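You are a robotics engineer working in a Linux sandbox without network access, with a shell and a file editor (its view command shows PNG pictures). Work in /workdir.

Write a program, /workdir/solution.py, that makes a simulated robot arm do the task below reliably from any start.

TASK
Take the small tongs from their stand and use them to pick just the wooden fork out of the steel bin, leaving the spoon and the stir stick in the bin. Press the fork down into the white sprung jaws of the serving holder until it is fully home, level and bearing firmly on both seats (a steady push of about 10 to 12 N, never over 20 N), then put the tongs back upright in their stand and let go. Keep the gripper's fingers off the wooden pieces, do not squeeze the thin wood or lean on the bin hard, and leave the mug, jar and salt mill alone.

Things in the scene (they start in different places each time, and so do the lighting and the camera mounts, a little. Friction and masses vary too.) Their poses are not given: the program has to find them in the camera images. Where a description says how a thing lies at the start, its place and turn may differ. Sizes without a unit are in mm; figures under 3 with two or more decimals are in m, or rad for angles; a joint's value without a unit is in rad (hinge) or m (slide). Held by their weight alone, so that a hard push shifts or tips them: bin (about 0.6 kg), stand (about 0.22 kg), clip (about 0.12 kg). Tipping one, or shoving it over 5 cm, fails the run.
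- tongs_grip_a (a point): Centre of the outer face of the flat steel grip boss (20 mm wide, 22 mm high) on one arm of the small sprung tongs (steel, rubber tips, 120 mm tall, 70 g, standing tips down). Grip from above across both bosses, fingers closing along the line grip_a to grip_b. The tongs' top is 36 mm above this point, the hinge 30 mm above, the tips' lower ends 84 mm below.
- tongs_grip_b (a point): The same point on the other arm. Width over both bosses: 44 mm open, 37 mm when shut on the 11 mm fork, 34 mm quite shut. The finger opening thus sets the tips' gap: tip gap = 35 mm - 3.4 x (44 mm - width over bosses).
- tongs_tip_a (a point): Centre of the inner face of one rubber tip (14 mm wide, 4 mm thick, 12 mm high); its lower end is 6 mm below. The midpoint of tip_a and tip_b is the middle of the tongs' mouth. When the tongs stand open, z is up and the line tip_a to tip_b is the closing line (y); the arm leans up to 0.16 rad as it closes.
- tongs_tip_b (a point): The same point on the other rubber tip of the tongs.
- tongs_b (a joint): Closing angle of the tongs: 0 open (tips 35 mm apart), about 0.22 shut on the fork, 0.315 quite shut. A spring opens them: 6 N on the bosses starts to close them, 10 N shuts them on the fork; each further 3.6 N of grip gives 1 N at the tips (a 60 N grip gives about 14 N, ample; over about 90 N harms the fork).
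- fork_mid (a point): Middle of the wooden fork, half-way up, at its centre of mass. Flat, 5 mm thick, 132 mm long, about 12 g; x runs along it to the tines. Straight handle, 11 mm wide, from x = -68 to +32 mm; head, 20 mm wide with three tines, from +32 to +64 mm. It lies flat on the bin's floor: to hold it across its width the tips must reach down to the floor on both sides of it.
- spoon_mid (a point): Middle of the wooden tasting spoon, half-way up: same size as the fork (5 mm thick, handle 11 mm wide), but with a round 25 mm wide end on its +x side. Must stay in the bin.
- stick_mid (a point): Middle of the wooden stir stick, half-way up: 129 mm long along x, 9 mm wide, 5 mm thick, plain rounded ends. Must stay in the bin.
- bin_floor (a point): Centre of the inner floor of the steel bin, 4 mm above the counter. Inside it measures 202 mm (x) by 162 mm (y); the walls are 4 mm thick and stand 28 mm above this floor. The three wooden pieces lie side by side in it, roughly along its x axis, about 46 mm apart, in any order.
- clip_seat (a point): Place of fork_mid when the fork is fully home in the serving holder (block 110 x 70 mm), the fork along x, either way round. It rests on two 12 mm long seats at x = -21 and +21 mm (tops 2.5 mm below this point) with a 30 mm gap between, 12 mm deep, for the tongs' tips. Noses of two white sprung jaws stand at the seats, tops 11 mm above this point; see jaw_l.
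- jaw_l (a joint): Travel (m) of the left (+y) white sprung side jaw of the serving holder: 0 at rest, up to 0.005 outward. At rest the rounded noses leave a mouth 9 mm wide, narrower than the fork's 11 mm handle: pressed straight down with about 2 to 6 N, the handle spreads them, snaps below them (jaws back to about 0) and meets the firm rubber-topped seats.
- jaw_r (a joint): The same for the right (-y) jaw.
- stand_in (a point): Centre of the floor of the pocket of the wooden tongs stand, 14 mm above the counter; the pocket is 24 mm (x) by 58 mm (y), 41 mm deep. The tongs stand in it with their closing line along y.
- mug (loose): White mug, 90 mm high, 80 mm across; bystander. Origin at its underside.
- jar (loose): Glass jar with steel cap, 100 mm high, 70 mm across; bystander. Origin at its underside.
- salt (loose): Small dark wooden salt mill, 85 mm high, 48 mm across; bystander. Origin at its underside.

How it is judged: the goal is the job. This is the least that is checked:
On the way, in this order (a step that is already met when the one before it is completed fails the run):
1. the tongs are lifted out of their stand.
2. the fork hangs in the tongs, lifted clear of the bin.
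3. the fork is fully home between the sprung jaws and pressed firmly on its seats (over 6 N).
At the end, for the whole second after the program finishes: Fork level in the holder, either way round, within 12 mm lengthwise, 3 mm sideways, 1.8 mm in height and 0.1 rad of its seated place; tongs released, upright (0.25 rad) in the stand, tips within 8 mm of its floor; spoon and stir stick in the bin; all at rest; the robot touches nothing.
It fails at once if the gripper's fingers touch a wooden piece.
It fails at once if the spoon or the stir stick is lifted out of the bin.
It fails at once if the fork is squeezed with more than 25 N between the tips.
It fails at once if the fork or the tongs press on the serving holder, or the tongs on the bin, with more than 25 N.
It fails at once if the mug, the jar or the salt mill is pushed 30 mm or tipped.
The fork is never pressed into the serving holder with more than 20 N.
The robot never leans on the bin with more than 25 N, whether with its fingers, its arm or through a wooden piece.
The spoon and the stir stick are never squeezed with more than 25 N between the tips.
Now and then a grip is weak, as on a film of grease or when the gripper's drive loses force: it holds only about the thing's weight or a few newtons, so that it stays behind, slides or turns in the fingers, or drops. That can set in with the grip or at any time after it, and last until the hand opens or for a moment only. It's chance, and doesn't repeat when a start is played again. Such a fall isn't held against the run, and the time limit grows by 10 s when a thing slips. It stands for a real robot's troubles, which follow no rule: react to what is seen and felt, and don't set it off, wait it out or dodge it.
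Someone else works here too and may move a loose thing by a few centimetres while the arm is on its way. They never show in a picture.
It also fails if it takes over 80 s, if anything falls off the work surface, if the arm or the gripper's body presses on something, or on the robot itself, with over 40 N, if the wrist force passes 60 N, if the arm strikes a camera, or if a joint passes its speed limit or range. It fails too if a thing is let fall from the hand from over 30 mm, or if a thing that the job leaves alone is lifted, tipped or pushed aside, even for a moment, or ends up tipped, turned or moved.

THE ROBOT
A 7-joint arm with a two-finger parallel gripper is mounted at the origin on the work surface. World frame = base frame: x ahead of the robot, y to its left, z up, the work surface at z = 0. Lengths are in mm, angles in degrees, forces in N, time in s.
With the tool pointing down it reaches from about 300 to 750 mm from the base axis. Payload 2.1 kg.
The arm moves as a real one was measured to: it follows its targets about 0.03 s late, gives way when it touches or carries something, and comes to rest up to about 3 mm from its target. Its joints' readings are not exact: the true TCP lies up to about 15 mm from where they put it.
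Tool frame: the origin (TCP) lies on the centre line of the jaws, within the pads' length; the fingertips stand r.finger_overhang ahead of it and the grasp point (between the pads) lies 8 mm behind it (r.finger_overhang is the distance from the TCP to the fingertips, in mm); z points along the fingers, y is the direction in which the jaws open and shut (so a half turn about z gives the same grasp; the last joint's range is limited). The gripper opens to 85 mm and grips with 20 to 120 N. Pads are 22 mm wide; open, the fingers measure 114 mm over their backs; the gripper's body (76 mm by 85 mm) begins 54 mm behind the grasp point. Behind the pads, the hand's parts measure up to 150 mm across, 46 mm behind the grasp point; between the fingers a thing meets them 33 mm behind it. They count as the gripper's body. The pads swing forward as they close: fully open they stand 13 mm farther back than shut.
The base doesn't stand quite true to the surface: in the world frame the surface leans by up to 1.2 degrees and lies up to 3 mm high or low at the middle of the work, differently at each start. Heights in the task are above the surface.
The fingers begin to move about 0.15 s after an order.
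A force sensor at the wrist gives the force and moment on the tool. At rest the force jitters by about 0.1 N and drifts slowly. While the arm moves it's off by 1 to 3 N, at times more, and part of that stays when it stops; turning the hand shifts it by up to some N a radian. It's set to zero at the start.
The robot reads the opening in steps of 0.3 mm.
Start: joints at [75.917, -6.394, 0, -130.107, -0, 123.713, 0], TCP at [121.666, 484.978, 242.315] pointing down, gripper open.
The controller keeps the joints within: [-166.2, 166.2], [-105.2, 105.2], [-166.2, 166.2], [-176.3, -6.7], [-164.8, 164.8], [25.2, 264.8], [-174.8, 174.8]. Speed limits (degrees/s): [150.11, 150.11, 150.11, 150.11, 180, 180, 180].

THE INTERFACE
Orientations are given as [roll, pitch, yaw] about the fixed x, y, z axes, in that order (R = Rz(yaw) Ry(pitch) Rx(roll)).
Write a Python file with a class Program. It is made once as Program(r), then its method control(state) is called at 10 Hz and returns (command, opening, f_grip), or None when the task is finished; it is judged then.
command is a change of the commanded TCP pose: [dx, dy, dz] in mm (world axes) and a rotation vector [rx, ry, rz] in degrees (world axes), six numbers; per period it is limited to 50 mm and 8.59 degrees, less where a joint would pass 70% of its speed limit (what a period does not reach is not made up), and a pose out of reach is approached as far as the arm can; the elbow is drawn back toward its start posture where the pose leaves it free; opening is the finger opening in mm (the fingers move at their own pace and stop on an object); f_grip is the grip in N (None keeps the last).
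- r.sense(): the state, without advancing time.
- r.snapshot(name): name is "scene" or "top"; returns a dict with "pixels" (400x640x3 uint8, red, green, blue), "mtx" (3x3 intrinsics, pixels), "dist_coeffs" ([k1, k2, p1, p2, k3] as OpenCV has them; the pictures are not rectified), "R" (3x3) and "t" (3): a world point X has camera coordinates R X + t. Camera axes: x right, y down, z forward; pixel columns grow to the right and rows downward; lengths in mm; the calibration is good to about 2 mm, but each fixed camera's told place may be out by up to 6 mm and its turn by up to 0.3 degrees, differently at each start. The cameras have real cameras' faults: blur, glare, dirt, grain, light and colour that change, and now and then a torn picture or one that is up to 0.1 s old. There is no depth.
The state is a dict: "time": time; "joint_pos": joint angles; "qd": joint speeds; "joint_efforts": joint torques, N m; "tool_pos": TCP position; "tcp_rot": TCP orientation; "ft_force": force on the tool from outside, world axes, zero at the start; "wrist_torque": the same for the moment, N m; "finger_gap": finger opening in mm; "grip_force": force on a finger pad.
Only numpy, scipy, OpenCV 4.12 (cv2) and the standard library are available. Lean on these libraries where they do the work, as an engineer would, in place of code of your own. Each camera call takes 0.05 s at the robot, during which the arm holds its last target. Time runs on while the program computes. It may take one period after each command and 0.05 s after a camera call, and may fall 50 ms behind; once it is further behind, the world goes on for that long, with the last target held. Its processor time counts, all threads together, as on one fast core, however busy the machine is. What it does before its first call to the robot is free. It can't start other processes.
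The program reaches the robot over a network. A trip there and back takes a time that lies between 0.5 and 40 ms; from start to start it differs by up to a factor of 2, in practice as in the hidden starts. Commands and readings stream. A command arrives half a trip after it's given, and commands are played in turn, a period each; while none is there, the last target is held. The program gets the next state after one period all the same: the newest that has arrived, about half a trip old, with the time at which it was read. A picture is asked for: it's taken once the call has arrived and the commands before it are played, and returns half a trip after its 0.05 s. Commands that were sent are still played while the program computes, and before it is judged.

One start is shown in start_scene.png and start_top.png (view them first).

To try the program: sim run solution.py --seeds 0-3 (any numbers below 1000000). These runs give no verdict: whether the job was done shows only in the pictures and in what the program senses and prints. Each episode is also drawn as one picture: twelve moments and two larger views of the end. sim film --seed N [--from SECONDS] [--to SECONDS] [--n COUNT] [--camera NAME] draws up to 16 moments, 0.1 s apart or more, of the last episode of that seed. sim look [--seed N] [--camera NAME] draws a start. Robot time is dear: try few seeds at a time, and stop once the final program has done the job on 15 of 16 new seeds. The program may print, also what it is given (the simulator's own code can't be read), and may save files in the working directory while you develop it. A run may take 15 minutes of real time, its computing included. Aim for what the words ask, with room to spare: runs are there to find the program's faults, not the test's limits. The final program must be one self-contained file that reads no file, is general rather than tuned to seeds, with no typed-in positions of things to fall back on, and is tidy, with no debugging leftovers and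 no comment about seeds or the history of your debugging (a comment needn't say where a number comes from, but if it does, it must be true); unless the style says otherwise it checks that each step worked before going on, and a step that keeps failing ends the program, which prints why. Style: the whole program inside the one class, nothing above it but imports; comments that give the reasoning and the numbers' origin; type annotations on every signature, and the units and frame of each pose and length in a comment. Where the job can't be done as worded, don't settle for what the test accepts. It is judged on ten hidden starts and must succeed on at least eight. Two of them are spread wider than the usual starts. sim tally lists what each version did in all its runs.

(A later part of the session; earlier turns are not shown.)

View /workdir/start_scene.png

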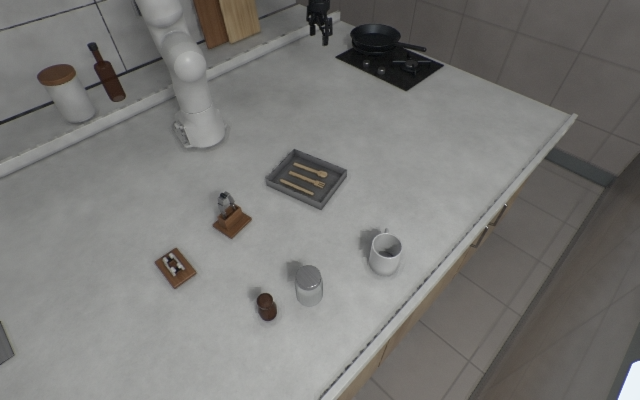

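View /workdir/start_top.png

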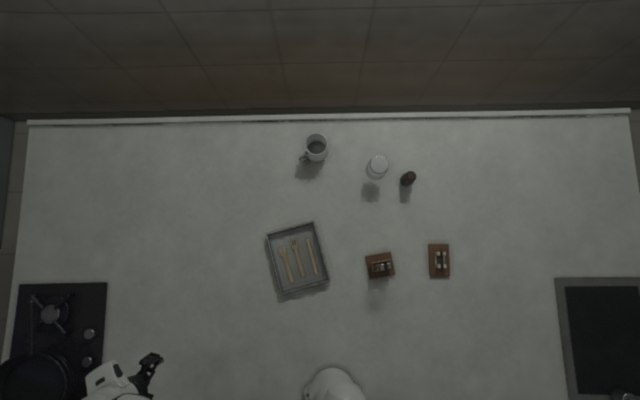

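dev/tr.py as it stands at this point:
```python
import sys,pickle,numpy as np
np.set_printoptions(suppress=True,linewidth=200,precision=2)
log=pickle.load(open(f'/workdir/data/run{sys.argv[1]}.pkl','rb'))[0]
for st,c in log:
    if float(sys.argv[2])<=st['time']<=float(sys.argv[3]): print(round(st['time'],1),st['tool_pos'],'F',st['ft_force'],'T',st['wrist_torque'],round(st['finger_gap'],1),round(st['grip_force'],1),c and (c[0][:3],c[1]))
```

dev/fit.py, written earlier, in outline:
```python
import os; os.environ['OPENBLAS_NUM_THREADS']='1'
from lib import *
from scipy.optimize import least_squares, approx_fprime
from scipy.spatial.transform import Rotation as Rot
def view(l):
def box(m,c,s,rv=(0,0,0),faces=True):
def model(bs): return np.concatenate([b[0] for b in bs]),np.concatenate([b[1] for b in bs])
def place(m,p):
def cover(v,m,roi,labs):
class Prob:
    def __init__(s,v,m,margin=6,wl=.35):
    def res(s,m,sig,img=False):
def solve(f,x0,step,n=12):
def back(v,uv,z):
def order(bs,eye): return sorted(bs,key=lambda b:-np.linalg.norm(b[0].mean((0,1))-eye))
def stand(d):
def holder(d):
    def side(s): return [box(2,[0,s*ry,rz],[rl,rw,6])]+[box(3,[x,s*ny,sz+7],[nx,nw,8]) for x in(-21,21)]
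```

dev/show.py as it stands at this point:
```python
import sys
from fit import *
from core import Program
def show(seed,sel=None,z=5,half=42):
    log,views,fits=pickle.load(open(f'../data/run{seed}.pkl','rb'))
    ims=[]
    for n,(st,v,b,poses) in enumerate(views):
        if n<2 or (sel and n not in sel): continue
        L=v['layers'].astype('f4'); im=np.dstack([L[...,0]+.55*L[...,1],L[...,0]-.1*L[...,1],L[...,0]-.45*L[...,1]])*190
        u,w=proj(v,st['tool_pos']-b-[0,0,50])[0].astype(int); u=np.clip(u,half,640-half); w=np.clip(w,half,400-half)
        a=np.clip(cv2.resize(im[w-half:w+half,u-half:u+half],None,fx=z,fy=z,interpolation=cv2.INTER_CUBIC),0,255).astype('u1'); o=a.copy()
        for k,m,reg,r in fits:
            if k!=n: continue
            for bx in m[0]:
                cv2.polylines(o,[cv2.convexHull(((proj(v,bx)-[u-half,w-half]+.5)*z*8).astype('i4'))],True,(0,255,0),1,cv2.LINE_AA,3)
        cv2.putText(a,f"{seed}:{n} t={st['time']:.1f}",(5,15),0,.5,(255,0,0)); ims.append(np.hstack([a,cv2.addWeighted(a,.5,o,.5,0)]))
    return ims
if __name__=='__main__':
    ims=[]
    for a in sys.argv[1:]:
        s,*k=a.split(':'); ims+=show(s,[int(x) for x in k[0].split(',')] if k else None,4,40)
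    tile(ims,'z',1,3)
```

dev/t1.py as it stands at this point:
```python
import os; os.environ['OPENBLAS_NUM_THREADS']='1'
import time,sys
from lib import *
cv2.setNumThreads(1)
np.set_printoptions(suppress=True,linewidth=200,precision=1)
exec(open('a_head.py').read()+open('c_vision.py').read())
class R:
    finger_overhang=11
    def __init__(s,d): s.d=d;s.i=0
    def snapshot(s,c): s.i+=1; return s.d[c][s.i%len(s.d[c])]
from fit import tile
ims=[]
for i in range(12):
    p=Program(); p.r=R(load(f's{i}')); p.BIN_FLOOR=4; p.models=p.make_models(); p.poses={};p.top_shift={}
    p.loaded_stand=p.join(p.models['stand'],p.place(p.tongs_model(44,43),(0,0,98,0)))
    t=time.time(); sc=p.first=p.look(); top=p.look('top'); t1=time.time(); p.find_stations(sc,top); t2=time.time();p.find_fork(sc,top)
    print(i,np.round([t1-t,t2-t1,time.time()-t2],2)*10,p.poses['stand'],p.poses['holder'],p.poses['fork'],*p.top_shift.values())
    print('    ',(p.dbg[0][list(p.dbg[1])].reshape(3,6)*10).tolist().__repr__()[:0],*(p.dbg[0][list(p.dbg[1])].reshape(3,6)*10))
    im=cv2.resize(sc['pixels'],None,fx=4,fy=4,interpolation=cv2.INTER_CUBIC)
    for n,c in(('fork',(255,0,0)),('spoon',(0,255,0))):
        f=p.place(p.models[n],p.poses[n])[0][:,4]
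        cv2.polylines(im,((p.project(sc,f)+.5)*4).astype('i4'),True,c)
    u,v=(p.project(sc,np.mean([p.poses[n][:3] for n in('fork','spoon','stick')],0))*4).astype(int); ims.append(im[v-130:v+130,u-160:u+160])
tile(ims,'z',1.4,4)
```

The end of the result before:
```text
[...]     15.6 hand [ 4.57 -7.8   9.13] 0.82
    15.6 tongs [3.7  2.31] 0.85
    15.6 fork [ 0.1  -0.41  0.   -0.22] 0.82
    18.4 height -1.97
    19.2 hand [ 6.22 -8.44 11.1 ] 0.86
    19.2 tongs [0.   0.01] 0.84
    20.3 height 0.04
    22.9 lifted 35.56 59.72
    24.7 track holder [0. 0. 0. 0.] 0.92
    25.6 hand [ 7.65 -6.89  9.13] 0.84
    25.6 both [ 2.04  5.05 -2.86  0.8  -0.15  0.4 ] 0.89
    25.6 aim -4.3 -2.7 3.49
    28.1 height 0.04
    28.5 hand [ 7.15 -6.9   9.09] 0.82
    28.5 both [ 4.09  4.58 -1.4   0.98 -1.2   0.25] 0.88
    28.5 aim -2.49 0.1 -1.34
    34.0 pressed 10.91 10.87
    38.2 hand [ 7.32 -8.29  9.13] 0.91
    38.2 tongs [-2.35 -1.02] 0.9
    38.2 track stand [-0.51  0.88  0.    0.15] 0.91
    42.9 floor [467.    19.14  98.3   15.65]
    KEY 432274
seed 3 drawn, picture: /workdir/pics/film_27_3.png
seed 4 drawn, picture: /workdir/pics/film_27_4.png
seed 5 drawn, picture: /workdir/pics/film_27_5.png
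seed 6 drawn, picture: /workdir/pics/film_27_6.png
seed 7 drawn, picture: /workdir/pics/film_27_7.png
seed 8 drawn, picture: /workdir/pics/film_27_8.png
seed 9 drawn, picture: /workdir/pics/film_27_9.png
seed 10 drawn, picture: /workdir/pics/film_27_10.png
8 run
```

```bash
cd /workdir/dev; sed -i 's/else None,4,40)/else None,int(os.environ.get("Z",4)),160\/\/int(os.environ.get("Z",4)))/' show.py; sed -i "s/-b-\[0,0,50\]/-b-[0,0,float(os.environ.get('D',50))]/" show.py; Z=6 D=70 python3 show.py 7:4,6,7,8,9,10 5:4,6,9,10 10:4,9,10 8:11 3:9; python3 tr.py 7 27.5 33
```

View /workdir/pics/z.png

```text
27.5 [ 585.11 -299.45  127.79] F [-0.33 -0.87 -0.98] T [ 0.01 -0.04 -0.01] 35.6 59.9 (array([ 0.02, -0.01, -0.8 ]), 20)
27.6 [ 585.18 -299.49  127.02] F [-0.19 -0.94 -0.73] T [-0.01 -0.04 -0.01] 35.6 59.9 (array([ 0. ,  0. , -0.8]), 20)
27.7 [ 585.25 -299.52  126.25] F [-0.27 -1.17 -0.72] T [-0.   -0.04 -0.  ] 35.6 59.9 (array([-0.02,  0.01, -0.8 ]), 20)
27.8 [ 585.32 -299.55  125.49] F [-0.13 -1.33 -0.5 ] T [-0.01 -0.04 -0.  ] 35.6 59.9 (array([-0.04,  0.02, -0.8 ]), 20)
27.9 [ 585.38 -299.59  124.73] F [-0.24 -1.44 -0.8 ] T [-0.01 -0.03 -0.01] 35.6 59.9 (array([-0.06,  0.03, -0.8 ]), 20)
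28.0 [ 585.41 -299.62  123.99] F [-0.2  -1.23 -0.6 ] T [-0.   -0.   -0.01] 35.6 59.9 (array([-0.07,  0.04, -0.8 ]), 20)
28.1 [ 585.38 -299.66  123.28] F [-0.62 -1.02 -0.23] T [ 0.03  0.02 -0.01] 35.6 59.9 (array([-0.06,  0.05, -0.8 ]), 20)
28.2 [ 585.41 -299.49  122.79] F [-0.64 -0.69  0.34] T [ 0.09  0.06 -0.01] 35.6 59.9 (array([0., 0., 0.]), 20)
28.3 [ 585.43 -299.45  122.66] F [-0.69 -0.61  0.66] T [ 0.11  0.11 -0.  ] 35.6 59.9 (array([0. , 0. , 1.5]), 20)
28.4 [ 585.63 -299.6   122.73] F [-0.68 -0.66 -0.17] T [ 0.09  0.08 -0.01] 35.6 59.9 (array([0. , 0. , 1.5]), 20)
28.5 [ 586.2  -300.03  123.17] F [-0.55 -0.86 -0.92] T [ 0.02  0.04 -0.01] 35.6 59.8 (array([0., 0., 0.]), 20)
28.6 [ 586.23 -300.16  124.22] F [-0.37 -0.54 -0.84] T [-0.   -0.01 -0.  ] 35.6 59.9 (array([0., 0., 0.]), 20)
28.7 [ 586.26 -300.04  124.6 ] F [-0.2  -0.89 -0.78] T [ 0.01 -0.05 -0.  ] 35.6 59.9 (array([1.21, 0.13, 0.53]), 20)
29.1 [ 586.14 -299.78  124.37] F [-0.34 -1.02 -1.29] T [-0.01 -0.02 -0.02] 35.6 59.9 (array([1.21, 0.13, 0.53]), 20)
29.2 [ 587.26 -299.45  125.19] F [-0.21 -1.18 -1.12] T [-0.   -0.02 -0.01] 35.6 59.9 (array([0., 0., 0.]), 20)
29.4 [ 588.23 -299.3   126.14] F [-0.02 -1.06 -0.54] T [ 0.01 -0.06 -0.01] 35.6 59.9 (array([0., 0., 0.]), 20)
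29.4 [ 587.96 -299.28  125.95] F [-0.1  -0.96 -0.88] T [-0.01 -0.04 -0.01] 35.6 59.9 (array([ 0.22, -0.15, -0.6 ]), 20)
29.6 [ 587.77 -299.35  125.5 ] F [-0.13 -0.97 -0.82] T [ 0.   -0.04 -0.01] 35.6 59.9 (array([ 0.27, -0.13, -0.6 ]), 20)
29.6 [ 587.79 -299.36  124.89] F [-0.7  -1.15 -0.84] T [ 0.   -0.02 -0.01] 35.6 59.9 (array([ 0.27, -0.13, -0.6 ]), 20)
29.8 [ 588.08 -299.46  124.29] F [-0.71 -0.95 -0.32] T [ 0.05  0.06 -0.  ] 35.6 59.9 (array([ 0.18, -0.1 , -0.6 ]), 20)
29.9 [ 588.29 -299.57  124.15] F [-1.01 -0.84  0.38] T [0.09 0.14 0.01] 35.6 59.9 (array([0., 0., 0.]), 20)
29.9 [ 588.3  -299.59  124.11] F [-1.04 -0.73  0.58] T [ 0.09  0.15 -0.  ] 35.6 59.9 (array([ 0. ,  0. , -0.6]), 20)
30.1 [ 588.27 -299.58  124.01] F [-0.93 -0.72  1.14] T [0.09 0.15 0.  ] 35.6 59.9 (array([ 0. ,  0. , -0.6]), 20)
30.1 [ 588.28 -299.59  123.86] F [-1.19 -0.69  1.92] T [0.12 0.17 0.  ] 35.6 59.9 (array([ 0. ,  0. , -0.6]), 20)
30.2 [ 588.27 -299.59  123.73] F [-1.21 -0.66  2.74] T [0.13 0.19 0.01] 35.6 59.9 (array([ 0. ,  0. , -0.6]), 20)
30.4 [ 588.27 -299.6   123.61] F [-1.41 -0.71  3.34] T [0.13 0.21 0.  ] 35.6 60.0 (array([ 0. ,  0. , -0.6]), 20)
30.4 [ 588.29 -299.61  123.49] F [-1.35 -0.61  4.35] T [0.16 0.25 0.01] 35.6 60.1 (array([ 0.  ,  0.  , -0.58]), 20)
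30.6 [ 588.31 -299.64  123.37] F [-1.53 -0.37  5.08] T [0.19 0.3  0.01] 35.6 60.1 (array([ 0.  ,  0.  , -0.51]), 20)
30.6 [ 588.32 -299.66  123.27] F [-1.68 -0.35  5.81] T [0.22 0.34 0.01] 35.6 60.2 (array([ 0.  ,  0.  , -0.43]), 20)
30.8 [ 588.34 -299.68  123.18] F [-1.95 -0.28  6.49] T [0.23 0.38 0.02] 35.6 60.3 (array([ 0.  ,  0.  , -0.36]), 20)
30.9 [ 588.35 -299.7   123.11] F [-1.89 -0.35  6.92] T [0.26 0.42 0.  ] 35.6 60.4 (array([ 0.  ,  0.  , -0.32]), 20)
30.9 [ 588.37 -299.73  123.  ] F [-1.97 -0.36  7.29] T [0.25 0.43 0.02] 35.6 60.4 (array([ 0.  ,  0.  , -0.29]), 20)
31.1 [ 588.37 -299.75  122.93] F [-1.93 -0.36  7.73] T [0.25 0.45 0.02] 35.6 60.4 (array([ 0.  ,  0.  , -0.24]), 20)
31.1 [ 588.38 -299.77  122.87] F [-1.96 -0.38  8.04] T [0.26 0.48 0.02] 35.6 60.5 (array([ 0.  ,  0.  , -0.21]), 20)
31.2 [ 588.39 -299.78  122.83] F [-2.02 -0.32  8.32] T [0.27 0.49 0.01] 35.6 60.5 (array([ 0.  ,  0.  , -0.18]), 20)
31.4 [ 588.39 -299.79  122.79] F [-1.98 -0.33  8.61] T [0.28 0.5  0.02] 35.6 60.5 (array([ 0.  ,  0.  , -0.15]), 20)
31.4 [ 588.4  -299.8   122.75] F [-2.1  -0.33  8.73] T [0.28 0.52 0.02] 35.6 60.6 (array([ 0.  ,  0.  , -0.14]), 20)
31.6 [ 588.4  -299.81  122.72] F [-2.12 -0.32  9.  ] T [0.29 0.53 0.01] 35.6 60.6 (array([ 0.  ,  0.  , -0.11]), 20)
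31.6 [ 588.41 -299.81  122.7 ] F [-2.09 -0.31  9.17] T [0.3  0.53 0.02] 35.6 60.6 (array([ 0. ,  0. , -0.1]), 20)
31.8 [ 588.41 -299.82  122.68] F [-2.19 -0.29  9.28] T [0.3  0.55 0.01] 35.6 60.6 (array([ 0.  ,  0.  , -0.09]), 20)
31.9 [ 588.41 -299.82  122.66] F [-2.18 -0.21  9.42] T [0.3  0.56 0.01] 35.6 60.6 (array([ 0.  ,  0.  , -0.07]), 20)
31.9 [ 588.41 -299.83  122.64] F [-2.22 -0.21  9.55] T [0.32 0.55 0.01] 35.6 60.7 (array([ 0.  ,  0.  , -0.06]), 20)
32.0 [ 588.42 -299.83  122.63] F [-2.24 -0.19  9.62] T [0.31 0.57 0.02] 35.6 60.7 (array([ 0.  ,  0.  , -0.05]), 20)
32.1 [ 588.42 -299.83  122.62] F [-2.3  -0.22  9.71] T [0.3  0.57 0.02] 35.6 60.7 (array([ 0.  ,  0.  , -0.04]), 20)
32.2 [ 588.42 -299.83  122.61] F [-2.2  -0.21  9.83] T [0.32 0.57 0.01] 35.6 60.7 (array([ 0.  ,  0.  , -0.03]), 20)
32.4 [ 588.42 -299.84  122.6 ] F [-2.27 -0.24  9.83] T [0.31 0.58 0.02] 35.6 60.7 (array([0. , 0. , 1.5]), 20)
32.5 [ 588.51 -299.88  122.69] F [-2.5   0.04  8.86] T [0.37 0.66 0.02] 35.6 60.7 (array([0. , 0. , 1.5]), 20)
32.5 [ 588.67 -299.93  122.86] F [-2.95  0.28  7.77] T [0.43 0.81 0.02] 35.6 60.6 (array([0. , 0. , 1.5]), 20)
32.6 [ 588.8  -300.    123.13] F [-2.   -0.18  5.53] T [0.26 0.52 0.01] 35.6 60.5 (array([0.  , 0.  , 1.28]), 20)
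32.8 [ 589.07 -300.1   123.43] F [-1.54 -0.51  4.01] T [0.22 0.42 0.  ] 35.6 60.4 (array([0.  , 0.  , 0.97]), 20)
32.9 [ 589.18 -300.11  123.68] F [-1.29 -0.68  2.55] T [0.18 0.32 0.  ] 35.6 60.2 (array([0.  , 0.  , 0.68]), 20)
33.0 [ 589.22 -300.12  123.89] F [-1.07 -0.68  1.46] T [ 0.14  0.25 -0.01] 35.6 60.1 (array([0. , 0. , 0.5]), 20)
```

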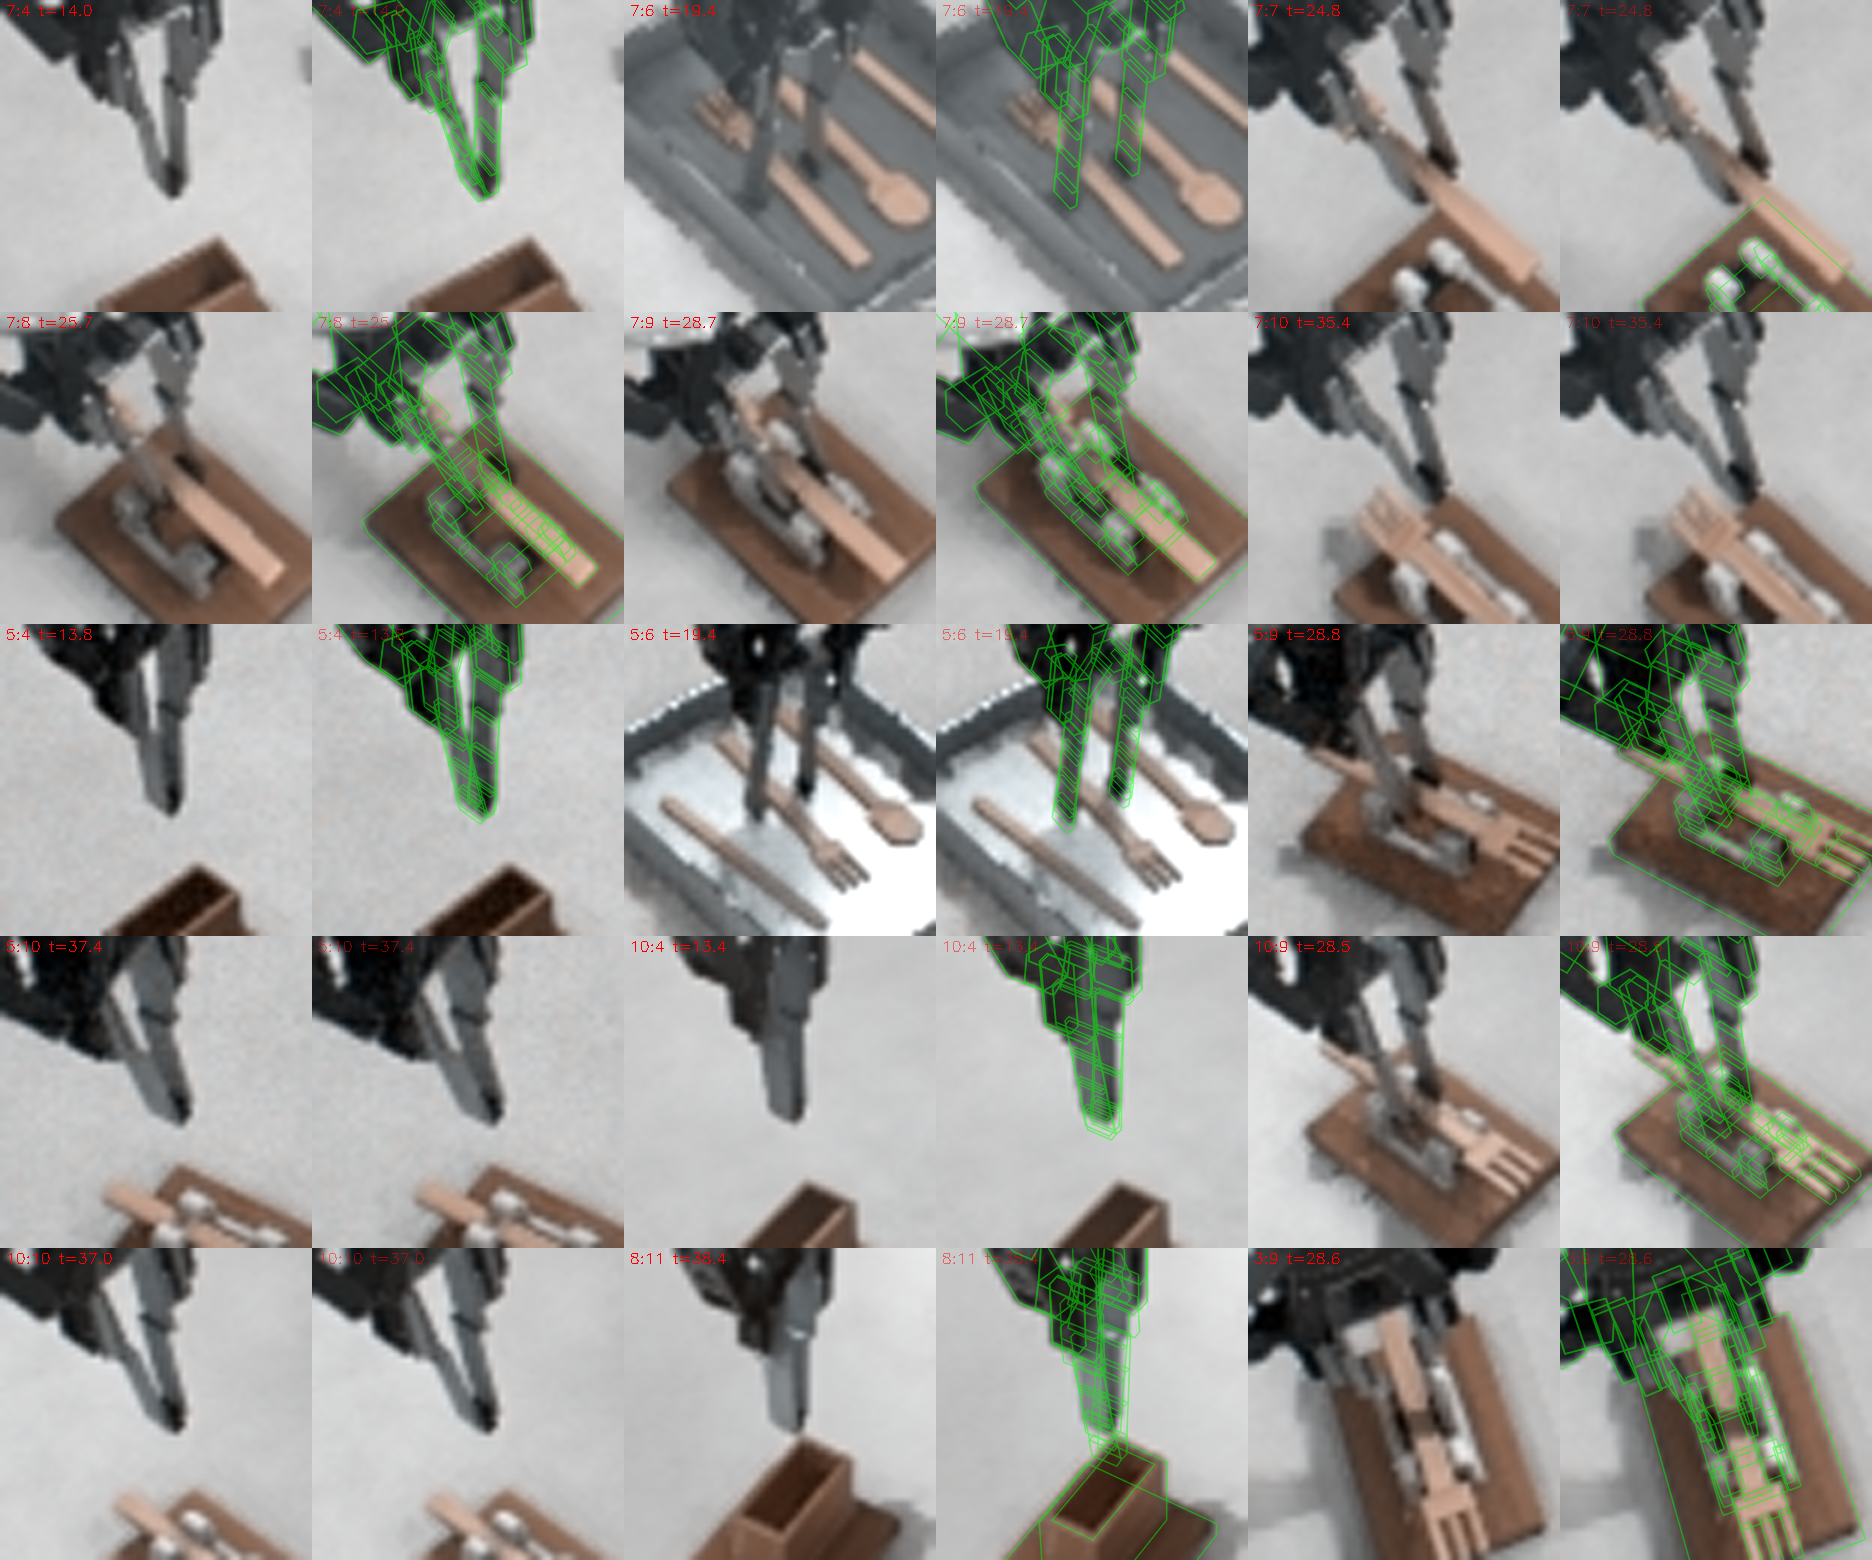

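```bash
cd /workdir/dev; cat > off.py <<'E'
import sys
from fit import *
np.set_printoptions(suppress=True,linewidth=200,precision=1)
src=''.join(open(f).read() for f in('a_head.py','b_init.py','c_vision.py','d_job.py'))
exec(src)
class R:
    finger_overhang=11
    def sense(s): return None
def run(seed):
    log,views,fits=pickle.load(open(f'../data/run{seed}.pkl','rb'))
    for st,v,b,po in views: v['layers']=v['layers'].astype('f4')
    p=Program(R()); p.first=views[0][1]
    def at(n):
        p.state,v,b,po=views[n]; p.bias=b.copy(); p.poses=dict(po); return v
    return p,at,views
def overlay(v,m,c,z=6,half=28,txt=''):
    L=v['layers']; im=np.dstack([L[...,0]+.55*L[...,1],L[...,0]-.1*L[...,1],L[...,0]-.45*L[...,1]])*190
    u,w=proj(v,c)[0].astype(int)
    a=np.clip(cv2.resize(im[w-half:w+half,u-half:u+half],None,fx=z,fy=z,interpolation=cv2.INTER_CUBIC),0,255).astype('u1'); o=a.copy()
    for bx in m[0]: cv2.polylines(o,[cv2.convexHull(((proj(v,bx)-[u-half,w-half]+.5)*z*8).astype('i4'))],True,(0,255,0),1,cv2.LINE_AA,3)
    cv2.putText(a,txt,(5,15),0,.5,(255,0,0)); return np.hstack([a,cv2.addWeighted(a,.6,o,.4,0)])
E
cat > c7.py <<'E'
from off import *
def tongs(self,width,d):
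    aw,at_,ay,tl,bo,bt,sy,hz,hw,tw=d
    boss, tip = width / 2, (35 - 3.4 * (44 - width)) / 2 + 2
    parts = [self.box(self.HINGE, (0, 0, hz), (hw, 11, 11), shaded=False)]
    for s, steel in ((1, self.ARM_A), (-1, self.ARM_B)):
        def on_arm(depth,o=0): return s * (np.interp(depth, [0, 84], [boss - ay, tip])+o), -depth
        cuts = np.linspace(11, 72, 4)
        parts += [self.bar(self.SHOULDER, (s * sy, 29), (s * (boss - 3), 10), aw, 3, True),
                  self.bar(steel,(s*(boss-bo+(44-width)*.15),11),(s*(boss-bo-(44-width)*.15),-11),20,bt,True),
                  *[self.bar(steel, on_arm(b), on_arm(a), aw, at_, True) for a, b in zip(cuts, cuts[1:])]]
        parts.append(self.bar(self.RUBBER, on_arm(tl), on_arm(72), tw, 4))
    return self.join(*parts)
def lean(m,x,y):
    return m[0]@Rot.from_rotvec([y/84,-x/84,0]).as_matrix().T,m[1]
P=[]
for seed in range(3,11):
    p,at,views=run(seed); p.holding=True
    for n in (4,10):
        v=at(n); p.find_hand(v); P.append([p,v,p.state,p.hand_pose(),p.hand_model(),np.zeros(4),seed])
d=np.array([14,3,3,84,2.2,4.4,6,30,20,14.])
def mdl(q,d,x):
    p,v,st,pose,hand=q[:5]
    return p.place(p.join(hand,lean(tongs(p,st['finger_gap']+1.3,d),*x[2:])),pose+[x[0],x[1],0,0])
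for q in P:
    m=mdl(q,d,q[5]); pr=Prob(q[1],m,3); q[0].state=q[2]; q[0].bias=q[2]['tool_pos']-q[3][:3]
    (x,y,w,h),mask=q[0].surround(q[1],m,3); pr.roi=(x,y,x+w,y+h); pr.mask=mask; pr.obs=q[1]['layers'][y:y+h,x:x+w]; q.append(pr)
for it in range(3):
    for q in P: q[5],c=solve(lambda x:q[7].res(mdl(q,d,x),[.7,1.4]),q[5],[.8]*4)
    d,c=solve(lambda d:np.concatenate([q[7].res(mdl(q,d,q[5]),[.7,1.4]) for q in P]),d,[1]*len(d),6);print(d,c)
for q in P: print(q[6],q[5])
tile([overlay(q[1],mdl(q,d,q[5]),q[3][:3]-[0,0,20],5,30) for q in P[:12]],'z',1,3)
E
python3 c7.py
```

View /workdir/pics/z.png

```text
Traceback (most recent call last):
  File "/workdir/dev/c7.py", line 26, in <module>
    m=mdl(q,d,q[5]); pr=Prob(q[1],m,3); q[0].state=q[2]; q[0].bias=q[2]['tool_pos']-q[3][:3]
                        ~~~~^^^^^^^^^^
  File "/workdir/dev/fit.py", line 36, in __init__
    s.obs=v['ch'][y0:y1,x0:x1]
          ~^^^^^^
KeyError: 'ch'
```

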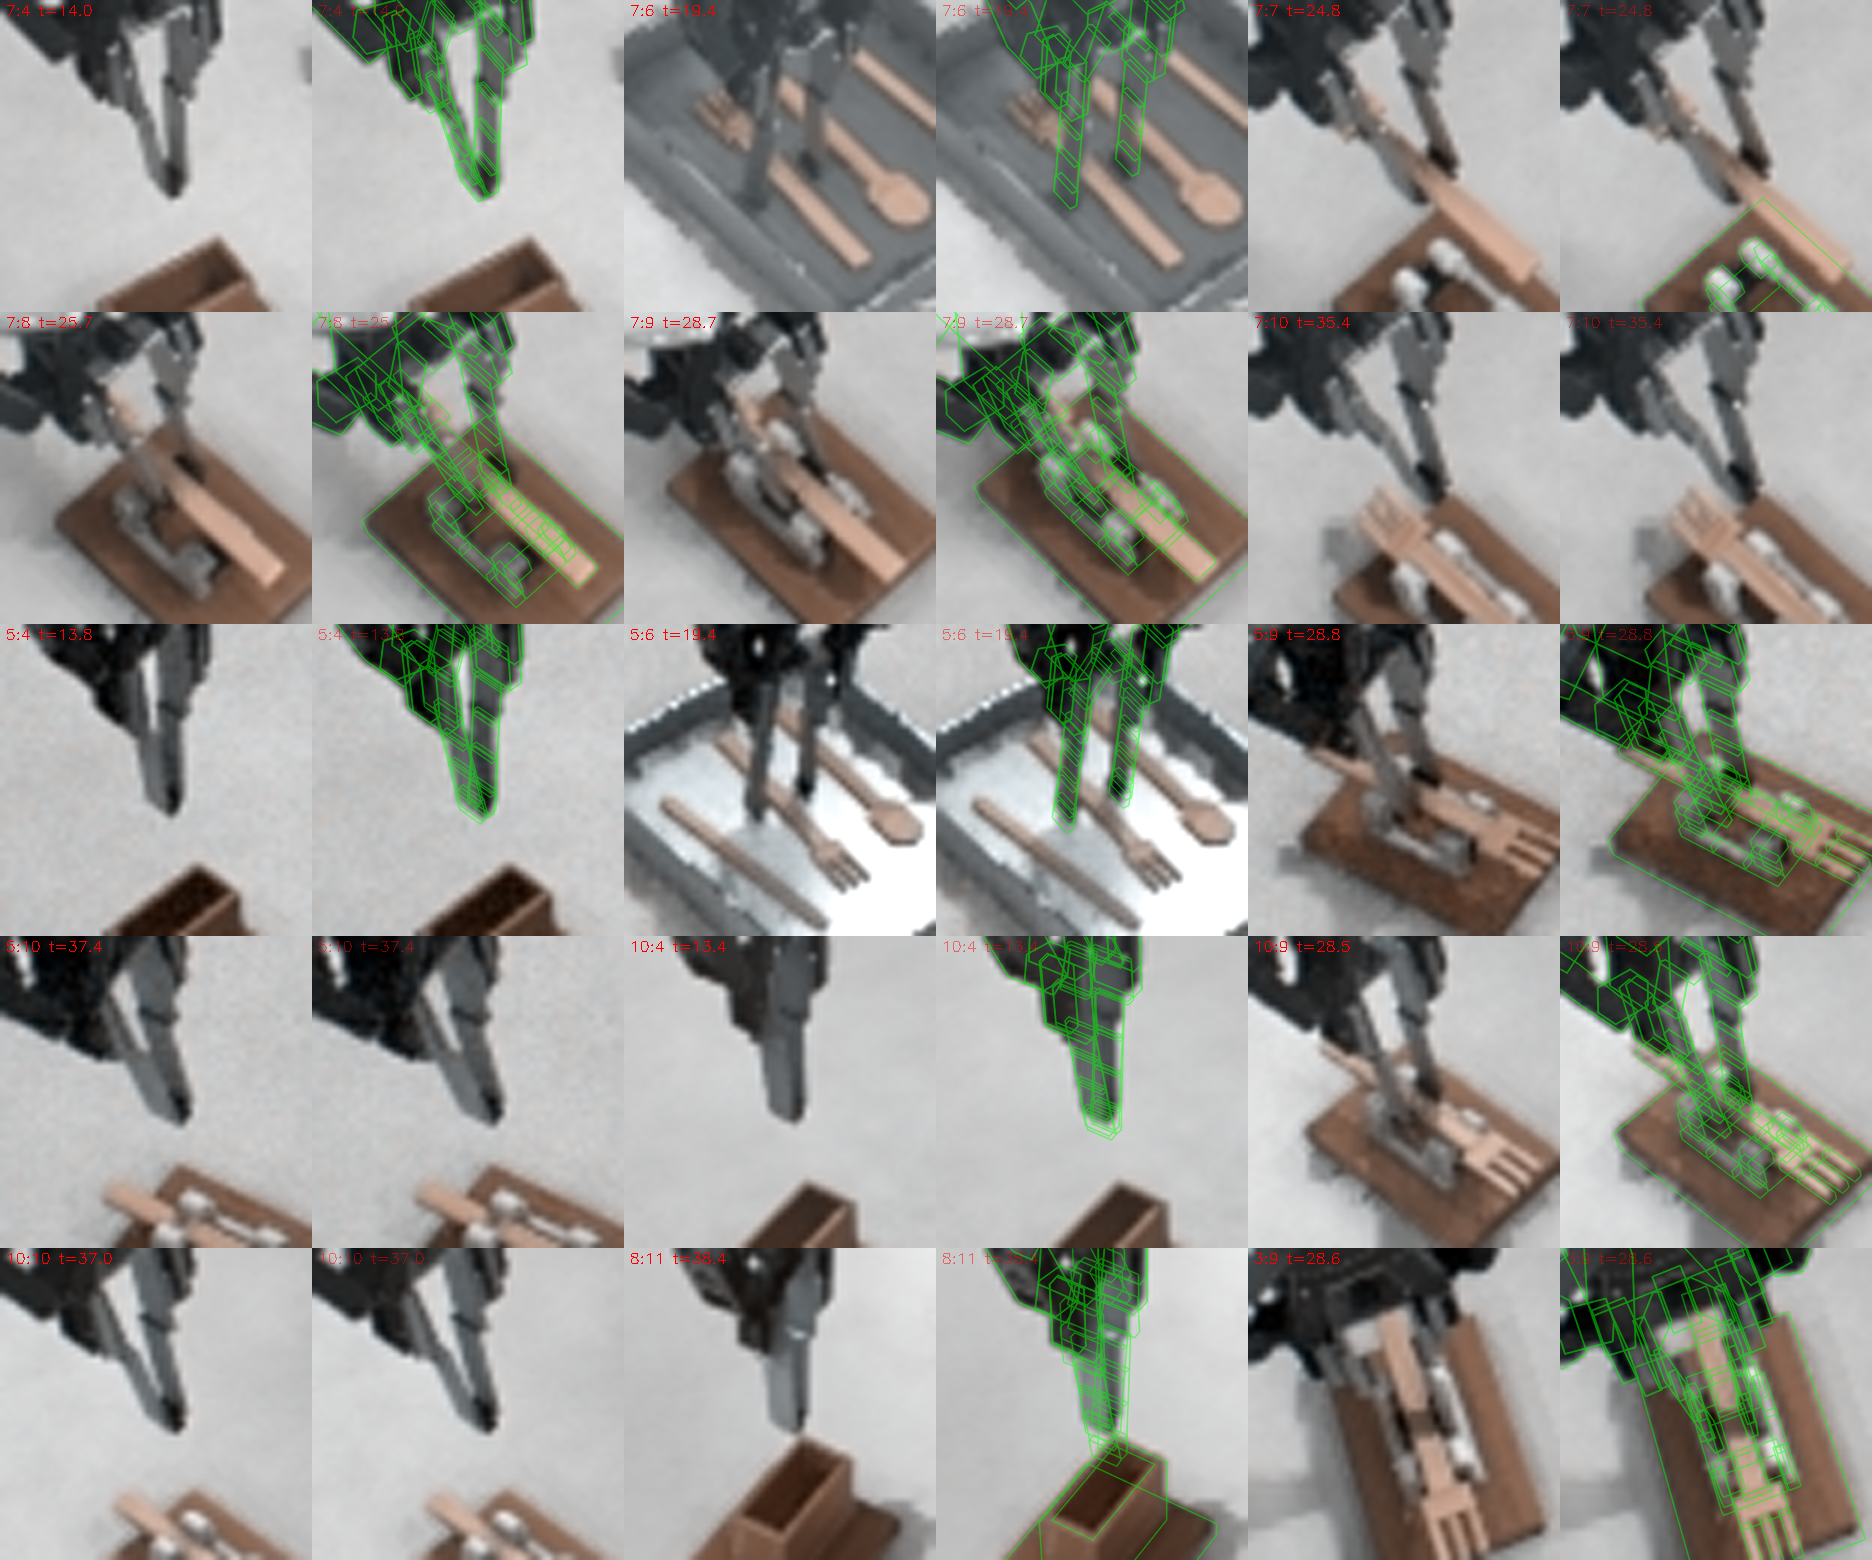

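```bash
cd /workdir/dev; sed -i "s/v\['layers'\]=v\['layers'\].astype('f4')/v['ch']=v['layers']=v['layers'].astype('f4')/" off.py; sed -i 's/^    return p.place(p.join(hand,lean(tongs(p,st\[.finger_gap.\]+1.3,d),\*x\[2:\])),pose+\[x\[0\],x\[1\],0,0\])/    F,L=p.place(p.join(hand,lean(tongs(p,st["finger_gap"]+1.3,d),*x[2:])),pose+[x[0],x[1],0,0]); o=np.argsort(-np.linalg.norm(F.mean((1,2))-v["eye"],axis=1)); return F[o].reshape(-1,4,3),L[o].ravel()/; s/q\[0\].surround(q\[1\],m,3)/q[0].surround(q[1],(m[0].reshape(-1,6,4,3),m[1].reshape(-1,6)),3)/; s/overlay(q\[1\],mdl(q,d,q\[5\]),/overlay(q[1],(mdl(q,d,q[5])[0].reshape(-1,24,3),),/' c7.py; python3 c7.py
```

```text
[14.4  2.5  5.3 80.4  2.9  3.2  9.2 30.6 15.2 15.3] 12.00706814946348
[14.4  2.5  5.3 80.4  2.9  3.2  9.2 30.6 15.2 15.3] 11.92281071473299
[14.4  2.5  5.3 80.4  2.9  3.2  9.2 30.6 15.2 15.3] 11.91472046577874
3 [ 0.3 -0.1  1.2  1. ]
3 [ 0.2 -0.   4.   2.2]
4 [ 0.  0.  0. -0.]
4 [-0.5  0.4  0.4  1.4]
5 [ 0.3 -0.1 -0.9  2.4]
5 [ 0.5 -0.1  5.2 -0.5]
6 [ 0.6 -0.4  9.9 -8.7]
6 [ 0.3 -0.  11.3  2.9]
7 [ 0.3 -0.2  1.4  1.8]
7 [ 0.4  0.  14.9 -2.8]
8 [-0.2 -0.1 -0.5  1.4]
8 [-0.1 -0.1  2.   1.8]
9 [ 0.2 -0.2 -2.4  0.6]
9 [ 0.3 -0.3 -0.5  2.2]
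10 [-0.2 -0.1  5.6 -5.5]
10 [ 0.7 -0.7  8.4  0.6]
```

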